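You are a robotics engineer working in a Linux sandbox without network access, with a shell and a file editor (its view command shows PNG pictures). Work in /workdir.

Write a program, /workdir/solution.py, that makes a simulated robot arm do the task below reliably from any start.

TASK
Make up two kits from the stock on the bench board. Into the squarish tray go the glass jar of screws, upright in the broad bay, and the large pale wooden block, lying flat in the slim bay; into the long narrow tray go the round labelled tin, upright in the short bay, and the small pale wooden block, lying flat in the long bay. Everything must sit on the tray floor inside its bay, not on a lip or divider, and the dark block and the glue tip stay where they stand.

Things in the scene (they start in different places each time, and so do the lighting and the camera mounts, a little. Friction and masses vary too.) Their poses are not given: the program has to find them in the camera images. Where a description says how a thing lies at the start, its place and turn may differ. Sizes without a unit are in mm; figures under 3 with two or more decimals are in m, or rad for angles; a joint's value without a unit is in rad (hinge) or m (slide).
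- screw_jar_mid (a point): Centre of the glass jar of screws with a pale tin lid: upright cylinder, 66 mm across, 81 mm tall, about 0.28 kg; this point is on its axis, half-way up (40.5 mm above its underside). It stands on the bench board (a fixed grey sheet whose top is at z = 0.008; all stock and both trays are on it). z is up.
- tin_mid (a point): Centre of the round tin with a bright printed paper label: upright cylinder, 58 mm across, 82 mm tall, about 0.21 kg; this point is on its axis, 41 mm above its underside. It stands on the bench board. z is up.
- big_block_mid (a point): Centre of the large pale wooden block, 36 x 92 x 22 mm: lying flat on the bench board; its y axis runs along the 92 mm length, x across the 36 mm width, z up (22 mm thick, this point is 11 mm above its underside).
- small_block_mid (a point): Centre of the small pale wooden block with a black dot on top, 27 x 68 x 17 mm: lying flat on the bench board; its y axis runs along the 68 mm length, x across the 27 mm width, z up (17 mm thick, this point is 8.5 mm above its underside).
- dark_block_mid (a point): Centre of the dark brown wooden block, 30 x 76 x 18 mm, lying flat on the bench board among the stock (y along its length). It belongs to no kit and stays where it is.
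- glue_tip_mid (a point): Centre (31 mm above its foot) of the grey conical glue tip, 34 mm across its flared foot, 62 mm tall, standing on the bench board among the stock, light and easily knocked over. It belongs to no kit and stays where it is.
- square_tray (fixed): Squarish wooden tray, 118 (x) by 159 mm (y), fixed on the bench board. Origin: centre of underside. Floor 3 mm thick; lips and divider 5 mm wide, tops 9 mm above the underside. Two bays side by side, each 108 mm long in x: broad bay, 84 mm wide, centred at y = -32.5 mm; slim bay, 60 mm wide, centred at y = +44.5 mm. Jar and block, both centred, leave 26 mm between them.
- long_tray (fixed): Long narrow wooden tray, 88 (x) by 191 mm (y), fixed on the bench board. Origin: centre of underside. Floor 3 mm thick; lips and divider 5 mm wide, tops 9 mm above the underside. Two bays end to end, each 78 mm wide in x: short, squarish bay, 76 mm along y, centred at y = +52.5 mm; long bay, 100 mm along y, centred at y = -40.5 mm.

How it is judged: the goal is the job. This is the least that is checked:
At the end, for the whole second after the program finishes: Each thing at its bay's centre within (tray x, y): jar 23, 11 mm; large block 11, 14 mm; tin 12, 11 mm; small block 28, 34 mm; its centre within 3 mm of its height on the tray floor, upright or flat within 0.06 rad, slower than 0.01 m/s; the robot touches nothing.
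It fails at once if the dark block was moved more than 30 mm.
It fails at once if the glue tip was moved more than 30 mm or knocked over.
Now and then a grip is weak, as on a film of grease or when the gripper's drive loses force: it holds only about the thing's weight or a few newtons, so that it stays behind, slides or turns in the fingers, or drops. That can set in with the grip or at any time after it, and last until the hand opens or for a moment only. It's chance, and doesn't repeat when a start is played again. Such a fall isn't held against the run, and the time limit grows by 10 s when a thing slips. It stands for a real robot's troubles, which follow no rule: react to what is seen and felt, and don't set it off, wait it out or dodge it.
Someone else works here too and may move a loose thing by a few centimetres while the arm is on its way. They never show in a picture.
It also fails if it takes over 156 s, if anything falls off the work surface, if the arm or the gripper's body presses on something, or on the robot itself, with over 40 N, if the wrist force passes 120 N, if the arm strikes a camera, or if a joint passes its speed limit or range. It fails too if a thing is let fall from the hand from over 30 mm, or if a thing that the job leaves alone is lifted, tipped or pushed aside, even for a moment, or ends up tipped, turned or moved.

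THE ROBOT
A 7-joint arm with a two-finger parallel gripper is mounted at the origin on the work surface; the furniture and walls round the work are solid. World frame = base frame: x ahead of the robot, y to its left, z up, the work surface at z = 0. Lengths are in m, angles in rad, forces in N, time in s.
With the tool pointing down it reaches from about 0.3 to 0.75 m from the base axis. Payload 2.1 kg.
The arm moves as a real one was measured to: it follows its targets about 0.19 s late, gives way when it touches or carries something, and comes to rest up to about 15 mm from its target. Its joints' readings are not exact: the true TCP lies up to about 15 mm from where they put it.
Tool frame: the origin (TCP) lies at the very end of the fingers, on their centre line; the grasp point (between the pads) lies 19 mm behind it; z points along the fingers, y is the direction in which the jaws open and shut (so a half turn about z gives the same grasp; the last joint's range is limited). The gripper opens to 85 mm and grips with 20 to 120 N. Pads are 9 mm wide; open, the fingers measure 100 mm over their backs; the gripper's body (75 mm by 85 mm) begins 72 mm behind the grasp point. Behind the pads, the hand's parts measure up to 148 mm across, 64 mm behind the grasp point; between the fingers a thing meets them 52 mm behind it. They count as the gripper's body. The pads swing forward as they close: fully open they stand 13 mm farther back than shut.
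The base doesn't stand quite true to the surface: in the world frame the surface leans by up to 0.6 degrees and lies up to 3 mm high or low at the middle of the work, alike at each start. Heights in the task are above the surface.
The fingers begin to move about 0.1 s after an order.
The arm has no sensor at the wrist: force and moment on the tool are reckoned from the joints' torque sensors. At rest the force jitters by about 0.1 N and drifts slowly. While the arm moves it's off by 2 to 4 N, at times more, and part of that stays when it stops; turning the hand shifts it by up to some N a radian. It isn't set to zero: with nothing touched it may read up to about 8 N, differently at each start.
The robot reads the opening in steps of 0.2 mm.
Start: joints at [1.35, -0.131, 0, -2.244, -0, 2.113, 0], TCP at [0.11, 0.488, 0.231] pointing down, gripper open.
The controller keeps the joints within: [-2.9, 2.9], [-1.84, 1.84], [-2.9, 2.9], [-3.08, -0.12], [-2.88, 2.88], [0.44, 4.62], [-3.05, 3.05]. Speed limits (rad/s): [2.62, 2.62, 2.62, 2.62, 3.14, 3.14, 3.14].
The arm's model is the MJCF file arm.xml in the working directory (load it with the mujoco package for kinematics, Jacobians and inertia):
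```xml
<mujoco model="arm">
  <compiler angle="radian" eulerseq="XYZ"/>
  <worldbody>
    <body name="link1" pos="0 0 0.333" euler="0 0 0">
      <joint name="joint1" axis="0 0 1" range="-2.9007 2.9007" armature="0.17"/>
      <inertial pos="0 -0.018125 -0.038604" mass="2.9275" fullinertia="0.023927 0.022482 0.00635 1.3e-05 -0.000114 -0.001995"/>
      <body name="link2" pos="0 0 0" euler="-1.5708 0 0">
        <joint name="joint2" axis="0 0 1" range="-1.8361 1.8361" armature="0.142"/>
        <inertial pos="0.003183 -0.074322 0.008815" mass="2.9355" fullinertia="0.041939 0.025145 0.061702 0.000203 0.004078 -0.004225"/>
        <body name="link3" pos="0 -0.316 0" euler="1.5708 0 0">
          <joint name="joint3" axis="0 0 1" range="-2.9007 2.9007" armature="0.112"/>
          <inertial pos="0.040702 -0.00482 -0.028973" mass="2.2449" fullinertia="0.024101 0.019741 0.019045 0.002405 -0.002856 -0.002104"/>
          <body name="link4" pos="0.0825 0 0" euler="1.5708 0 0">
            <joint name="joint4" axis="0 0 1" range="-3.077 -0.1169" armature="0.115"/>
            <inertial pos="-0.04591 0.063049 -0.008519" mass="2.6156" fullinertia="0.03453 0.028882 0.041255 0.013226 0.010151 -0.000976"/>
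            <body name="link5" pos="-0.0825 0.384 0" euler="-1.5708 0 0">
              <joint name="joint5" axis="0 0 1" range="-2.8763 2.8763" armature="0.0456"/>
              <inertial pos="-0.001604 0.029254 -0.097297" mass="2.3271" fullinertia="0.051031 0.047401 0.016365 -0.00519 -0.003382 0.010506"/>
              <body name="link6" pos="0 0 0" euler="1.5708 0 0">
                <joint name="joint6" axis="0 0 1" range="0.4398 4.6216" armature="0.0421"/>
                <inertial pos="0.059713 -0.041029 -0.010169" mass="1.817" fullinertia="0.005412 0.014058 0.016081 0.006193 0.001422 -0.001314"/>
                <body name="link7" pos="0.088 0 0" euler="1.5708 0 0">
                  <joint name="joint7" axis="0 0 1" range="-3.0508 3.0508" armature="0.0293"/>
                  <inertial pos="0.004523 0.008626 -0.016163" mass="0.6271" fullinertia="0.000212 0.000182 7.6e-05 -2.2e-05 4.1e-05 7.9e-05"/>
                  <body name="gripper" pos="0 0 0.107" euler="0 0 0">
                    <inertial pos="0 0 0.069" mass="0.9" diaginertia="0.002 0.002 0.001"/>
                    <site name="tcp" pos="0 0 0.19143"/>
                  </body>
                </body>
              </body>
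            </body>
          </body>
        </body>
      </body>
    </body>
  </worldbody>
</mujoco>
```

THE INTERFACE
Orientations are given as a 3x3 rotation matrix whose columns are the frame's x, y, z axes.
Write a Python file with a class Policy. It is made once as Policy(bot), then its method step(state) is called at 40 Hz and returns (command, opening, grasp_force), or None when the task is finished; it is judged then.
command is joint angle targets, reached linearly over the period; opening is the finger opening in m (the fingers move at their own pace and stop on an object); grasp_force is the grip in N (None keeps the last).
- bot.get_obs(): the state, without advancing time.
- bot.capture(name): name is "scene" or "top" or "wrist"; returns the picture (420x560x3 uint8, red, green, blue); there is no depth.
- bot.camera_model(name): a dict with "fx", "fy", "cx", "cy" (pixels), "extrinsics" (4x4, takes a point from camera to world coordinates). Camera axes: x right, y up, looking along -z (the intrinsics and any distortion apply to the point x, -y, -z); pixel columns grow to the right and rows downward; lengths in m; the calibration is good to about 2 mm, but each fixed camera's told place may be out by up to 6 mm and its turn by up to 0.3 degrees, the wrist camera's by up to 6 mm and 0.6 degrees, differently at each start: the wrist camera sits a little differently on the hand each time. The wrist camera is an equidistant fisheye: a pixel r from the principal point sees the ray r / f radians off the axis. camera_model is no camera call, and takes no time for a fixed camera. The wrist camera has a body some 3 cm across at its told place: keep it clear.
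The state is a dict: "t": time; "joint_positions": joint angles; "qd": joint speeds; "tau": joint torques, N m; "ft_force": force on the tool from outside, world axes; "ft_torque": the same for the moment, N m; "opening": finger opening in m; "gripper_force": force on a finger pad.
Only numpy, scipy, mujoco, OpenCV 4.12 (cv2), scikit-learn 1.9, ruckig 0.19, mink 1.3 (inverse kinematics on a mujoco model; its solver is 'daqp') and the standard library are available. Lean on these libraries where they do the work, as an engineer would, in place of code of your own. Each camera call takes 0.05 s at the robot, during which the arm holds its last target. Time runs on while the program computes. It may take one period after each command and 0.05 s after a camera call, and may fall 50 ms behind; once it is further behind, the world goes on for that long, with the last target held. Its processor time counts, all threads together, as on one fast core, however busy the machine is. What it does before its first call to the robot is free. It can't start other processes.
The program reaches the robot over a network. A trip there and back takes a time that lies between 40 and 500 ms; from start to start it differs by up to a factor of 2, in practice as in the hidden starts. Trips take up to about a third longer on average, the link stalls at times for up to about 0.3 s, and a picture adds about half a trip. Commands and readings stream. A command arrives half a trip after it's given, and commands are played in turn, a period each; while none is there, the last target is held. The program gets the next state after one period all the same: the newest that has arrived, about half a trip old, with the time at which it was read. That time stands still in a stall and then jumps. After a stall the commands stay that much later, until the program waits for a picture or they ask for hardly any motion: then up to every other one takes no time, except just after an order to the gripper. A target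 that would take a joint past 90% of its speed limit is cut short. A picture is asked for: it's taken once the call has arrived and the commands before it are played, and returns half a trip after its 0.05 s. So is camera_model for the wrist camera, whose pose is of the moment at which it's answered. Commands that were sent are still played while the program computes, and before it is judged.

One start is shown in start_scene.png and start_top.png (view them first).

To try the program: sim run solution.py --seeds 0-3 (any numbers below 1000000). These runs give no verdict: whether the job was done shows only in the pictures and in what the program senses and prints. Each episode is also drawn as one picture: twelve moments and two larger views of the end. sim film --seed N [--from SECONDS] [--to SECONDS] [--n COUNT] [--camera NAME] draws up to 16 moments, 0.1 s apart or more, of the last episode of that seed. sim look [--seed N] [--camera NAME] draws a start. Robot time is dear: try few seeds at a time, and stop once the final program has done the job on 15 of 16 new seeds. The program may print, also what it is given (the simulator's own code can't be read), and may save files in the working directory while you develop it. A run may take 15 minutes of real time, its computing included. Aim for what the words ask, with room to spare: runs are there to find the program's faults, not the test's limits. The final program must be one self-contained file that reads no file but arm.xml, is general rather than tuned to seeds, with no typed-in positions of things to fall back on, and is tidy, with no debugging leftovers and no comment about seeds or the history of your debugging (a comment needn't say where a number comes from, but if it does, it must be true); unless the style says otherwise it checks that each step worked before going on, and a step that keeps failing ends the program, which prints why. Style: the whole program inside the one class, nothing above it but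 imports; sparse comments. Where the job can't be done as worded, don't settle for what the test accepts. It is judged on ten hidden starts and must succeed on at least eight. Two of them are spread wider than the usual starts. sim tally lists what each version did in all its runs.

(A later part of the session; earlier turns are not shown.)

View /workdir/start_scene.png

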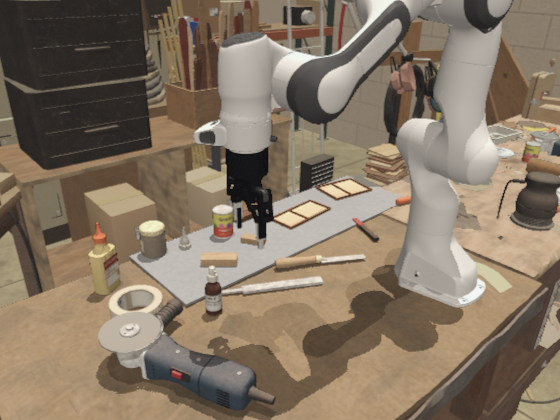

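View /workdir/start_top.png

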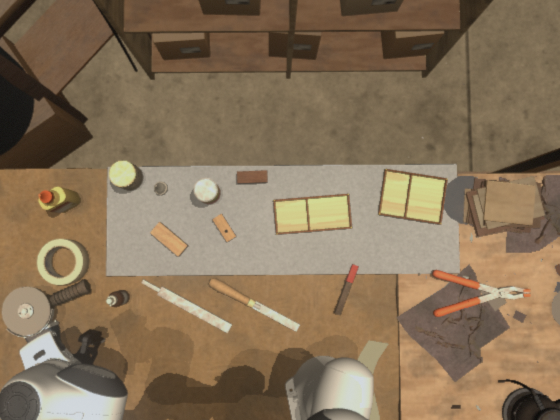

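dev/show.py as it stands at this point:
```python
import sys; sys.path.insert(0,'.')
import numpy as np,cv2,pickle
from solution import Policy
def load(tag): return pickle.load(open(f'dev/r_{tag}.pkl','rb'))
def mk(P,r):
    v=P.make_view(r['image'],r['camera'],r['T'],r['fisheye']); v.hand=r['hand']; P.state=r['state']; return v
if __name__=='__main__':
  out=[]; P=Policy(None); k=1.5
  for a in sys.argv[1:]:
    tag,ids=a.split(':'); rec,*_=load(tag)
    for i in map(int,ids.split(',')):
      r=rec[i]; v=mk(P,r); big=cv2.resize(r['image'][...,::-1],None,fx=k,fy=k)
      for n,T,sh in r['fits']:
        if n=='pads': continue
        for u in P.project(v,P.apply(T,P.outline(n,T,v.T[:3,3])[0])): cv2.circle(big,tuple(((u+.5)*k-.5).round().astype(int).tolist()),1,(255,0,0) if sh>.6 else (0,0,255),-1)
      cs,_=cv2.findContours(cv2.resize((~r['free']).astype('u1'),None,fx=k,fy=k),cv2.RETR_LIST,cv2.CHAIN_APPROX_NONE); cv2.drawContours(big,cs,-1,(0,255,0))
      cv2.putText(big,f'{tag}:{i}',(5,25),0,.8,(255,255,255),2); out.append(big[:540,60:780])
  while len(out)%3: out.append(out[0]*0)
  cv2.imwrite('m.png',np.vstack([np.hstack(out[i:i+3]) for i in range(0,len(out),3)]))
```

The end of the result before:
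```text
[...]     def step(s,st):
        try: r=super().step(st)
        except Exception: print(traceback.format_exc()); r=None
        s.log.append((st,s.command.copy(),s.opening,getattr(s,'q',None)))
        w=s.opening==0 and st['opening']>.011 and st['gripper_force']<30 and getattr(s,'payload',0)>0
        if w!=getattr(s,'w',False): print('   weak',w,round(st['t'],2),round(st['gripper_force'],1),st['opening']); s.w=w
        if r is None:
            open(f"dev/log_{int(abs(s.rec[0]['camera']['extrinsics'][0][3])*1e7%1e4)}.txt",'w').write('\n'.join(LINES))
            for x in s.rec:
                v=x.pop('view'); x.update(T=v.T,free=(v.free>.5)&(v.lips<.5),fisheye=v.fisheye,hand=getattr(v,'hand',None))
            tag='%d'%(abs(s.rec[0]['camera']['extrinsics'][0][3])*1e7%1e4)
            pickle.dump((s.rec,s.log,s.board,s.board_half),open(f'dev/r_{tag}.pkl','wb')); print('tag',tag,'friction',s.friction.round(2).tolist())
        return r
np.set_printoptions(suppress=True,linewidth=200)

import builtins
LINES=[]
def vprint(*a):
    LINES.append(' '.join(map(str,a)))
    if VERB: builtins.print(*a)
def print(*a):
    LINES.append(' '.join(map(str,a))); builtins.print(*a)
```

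```bash
cd /workdir && python dev/show.py 451:5,6,29 6702:7; grep -h "overstep large" dev/log_*.txt | tr '\n' ' '; ls -t dev/log_* | head -8
```

View /workdir/m.png

```text
   overstep large block -7.2    overstep large block -7.3    overstep large block -5.1    overstep large block -4.5    overstep large block -4.7    overstep large block -1.8    overstep large block -5.8    overstep large block -6.5    overstep large block -7.4    overstep large block -7.7    overstep large block -7.9    overstep large block -7.7    overstep large block -3.3    overstep large block -1.1    overstep large block -7.3    overstep large block 7.7    overstep large block 8.1    overstep large block -5.7    overstep large block -5.9    overstep large block -4.0    overstep large block -5.3    overstep large block -5.5    overstep large block -5.4    overstep large block -6.9    overstep large block -7.3    overstep large block -4.8    overstep large block -5.5    overstep large block -6.7    overstep large block -7.1    overstep large block -5.6    overstep large block -6.0    overstep large block -7.1    overstep large block -7.9    overstep large block -6.1    overstep large block -6.7 dev/log_8995.txt
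dev/log_451.txt
dev/log_397.txt
dev/log_6000.txt
dev/log_1312.txt
dev/log_6702.txt
dev/log_7036.txt
dev/log_251.txt
```

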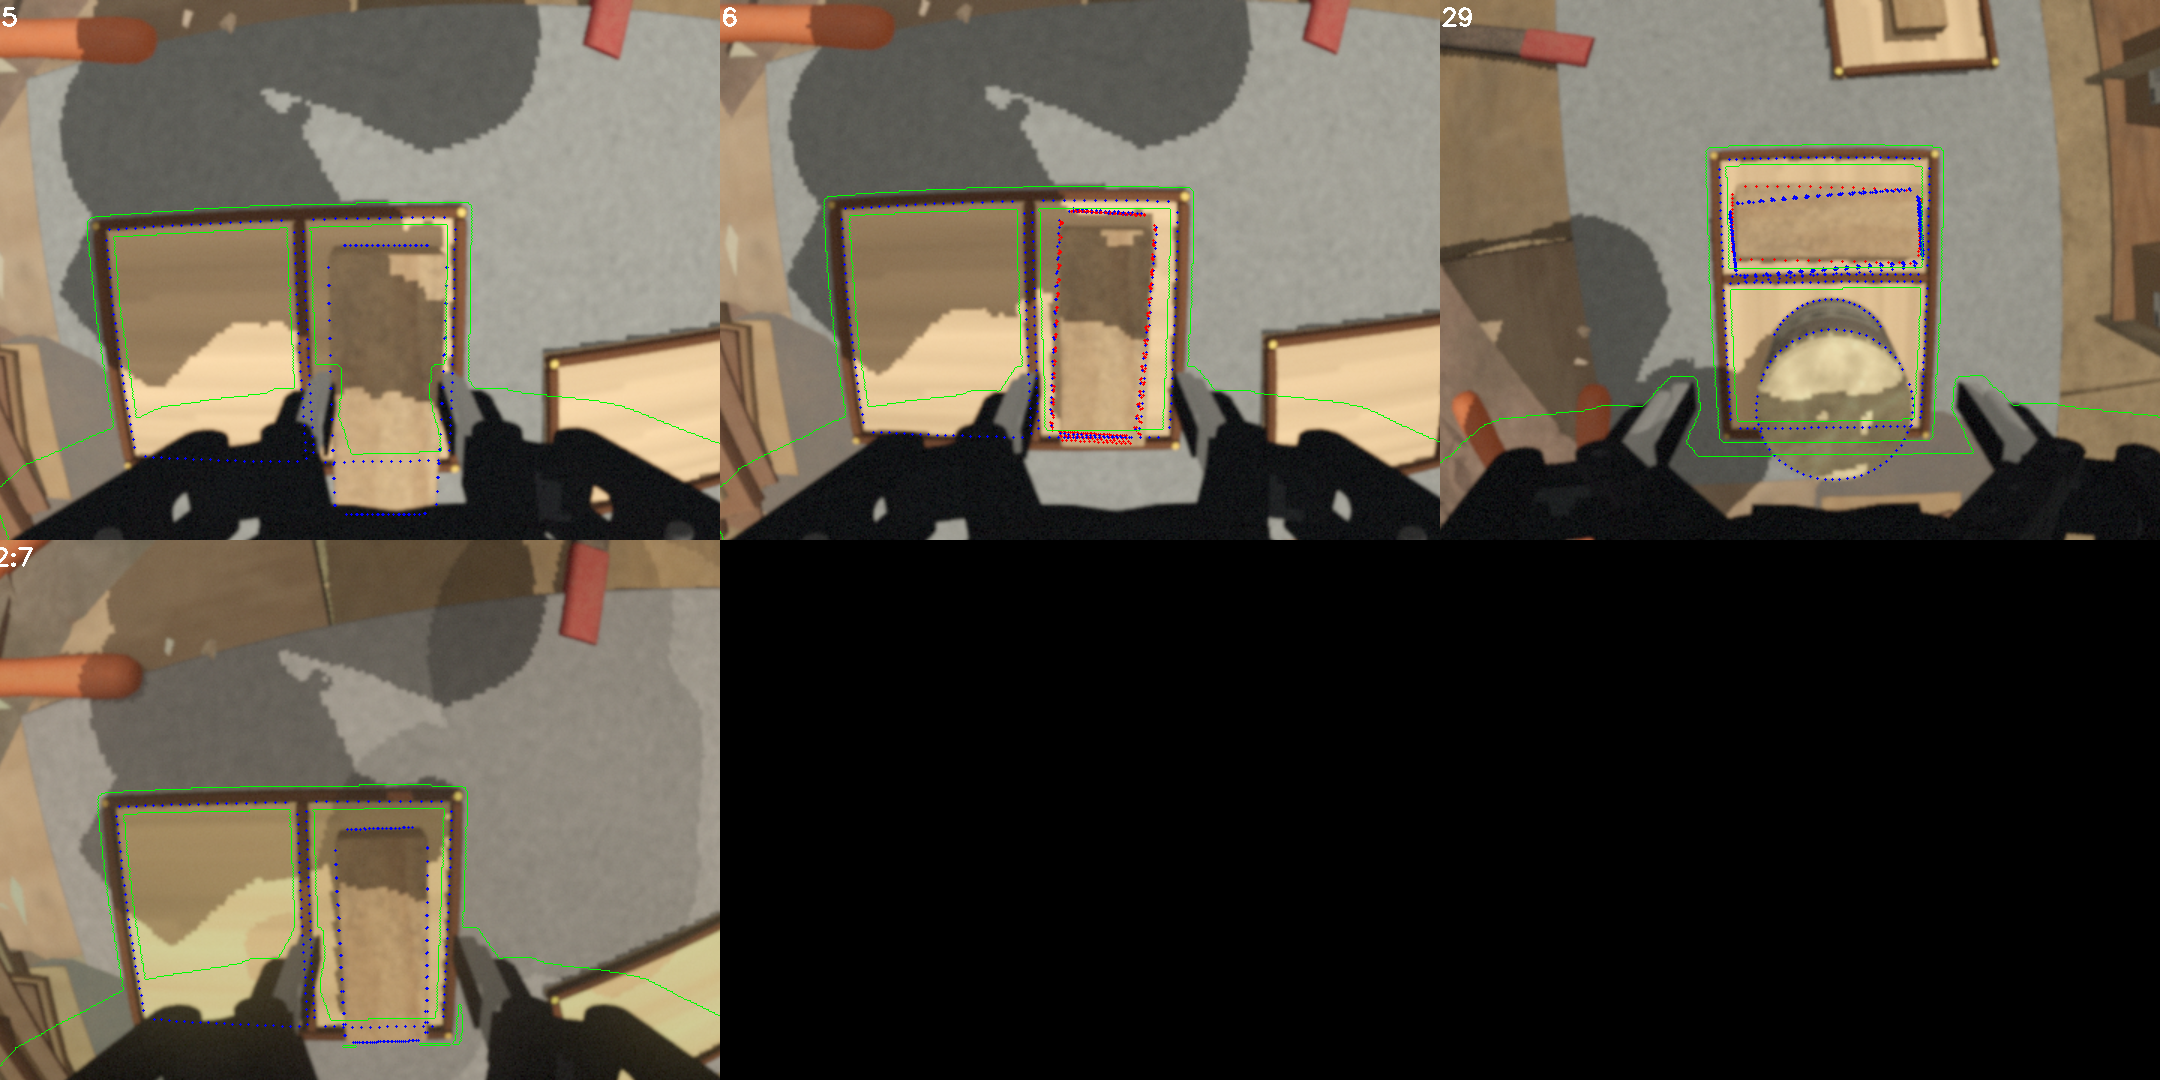

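```bash
cd /workdir && sim run solution.py --seeds 200-203 2>&1 | tee dev/final_a.txt
```

```text
seed 200: ran (79.51 s, 1.89 s of it while the program computed)
  peaks (forces smoothed over 0.04 s; joint_speed as a share of its limit): {'wrist_N': 12.47, 'joint_speed': 0.55}
  printed:
      19.5 s  the large block is in its bay
      34.0 s  the small block is in its bay
      55.2 s  the jar is in its bay
      72.1 s  the tin is in its bay
      78.1 s  both kits are made up
seed 201: ran (90.74 s, 1.71 s of it while the program computed)
  peaks (forces smoothed over 0.04 s; joint_speed as a share of its limit): {'wrist_N': 12.42, 'joint_speed': 0.63}
  printed:
      21.8 s  the large block is in its bay
      30.9 s  the small block slipped out
      46.4 s  the small block is in its bay
      63.7 s  the jar is in its bay
      83.0 s  the tin is in its bay
      89.3 s  both kits are made up
seed 202: ran (72.68 s, 1.86 s of it while the program computed)
  peaks (forces smoothed over 0.04 s; joint_speed as a share of its limit): {'wrist_N': 14.53, 'joint_speed': 0.62}
  printed:
       8.3 s  no firm grip on the large block
      17.4 s  the large block is in its bay
      24.7 s  no firm grip on the small block
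      33.1 s  the small block is in its bay
      51.0 s  the jar is in its bay
      65.1 s  the tin is in its bay
      71.2 s  both kits are made up
seed 203: ran (79.93 s, 1.99 s of it while the program computed)
  peaks (forces smoothed over 0.04 s; joint_speed as a share of its limit): {'wrist_N': 14.89, 'joint_speed': 0.56}; upsets: ['screw_jar was moved 23 mm at 39.8 s']
  printed:
      17.2 s  the large block is in its bay
      36.8 s  the small block is in its bay
      56.6 s  the jar is in its bay
      72.7 s  the tin is in its bay
      78.5 s  both kits are made up
seed 200 drawn, picture: /workdir/pics/film_35_200.png
seed 201 drawn, picture: /workdir/pics/film_35_201.png
seed 202 drawn, picture: /workdir/pics/film_35_202.png
seed 203 drawn, picture: /workdir/pics/film_35_203.png
4 run
```

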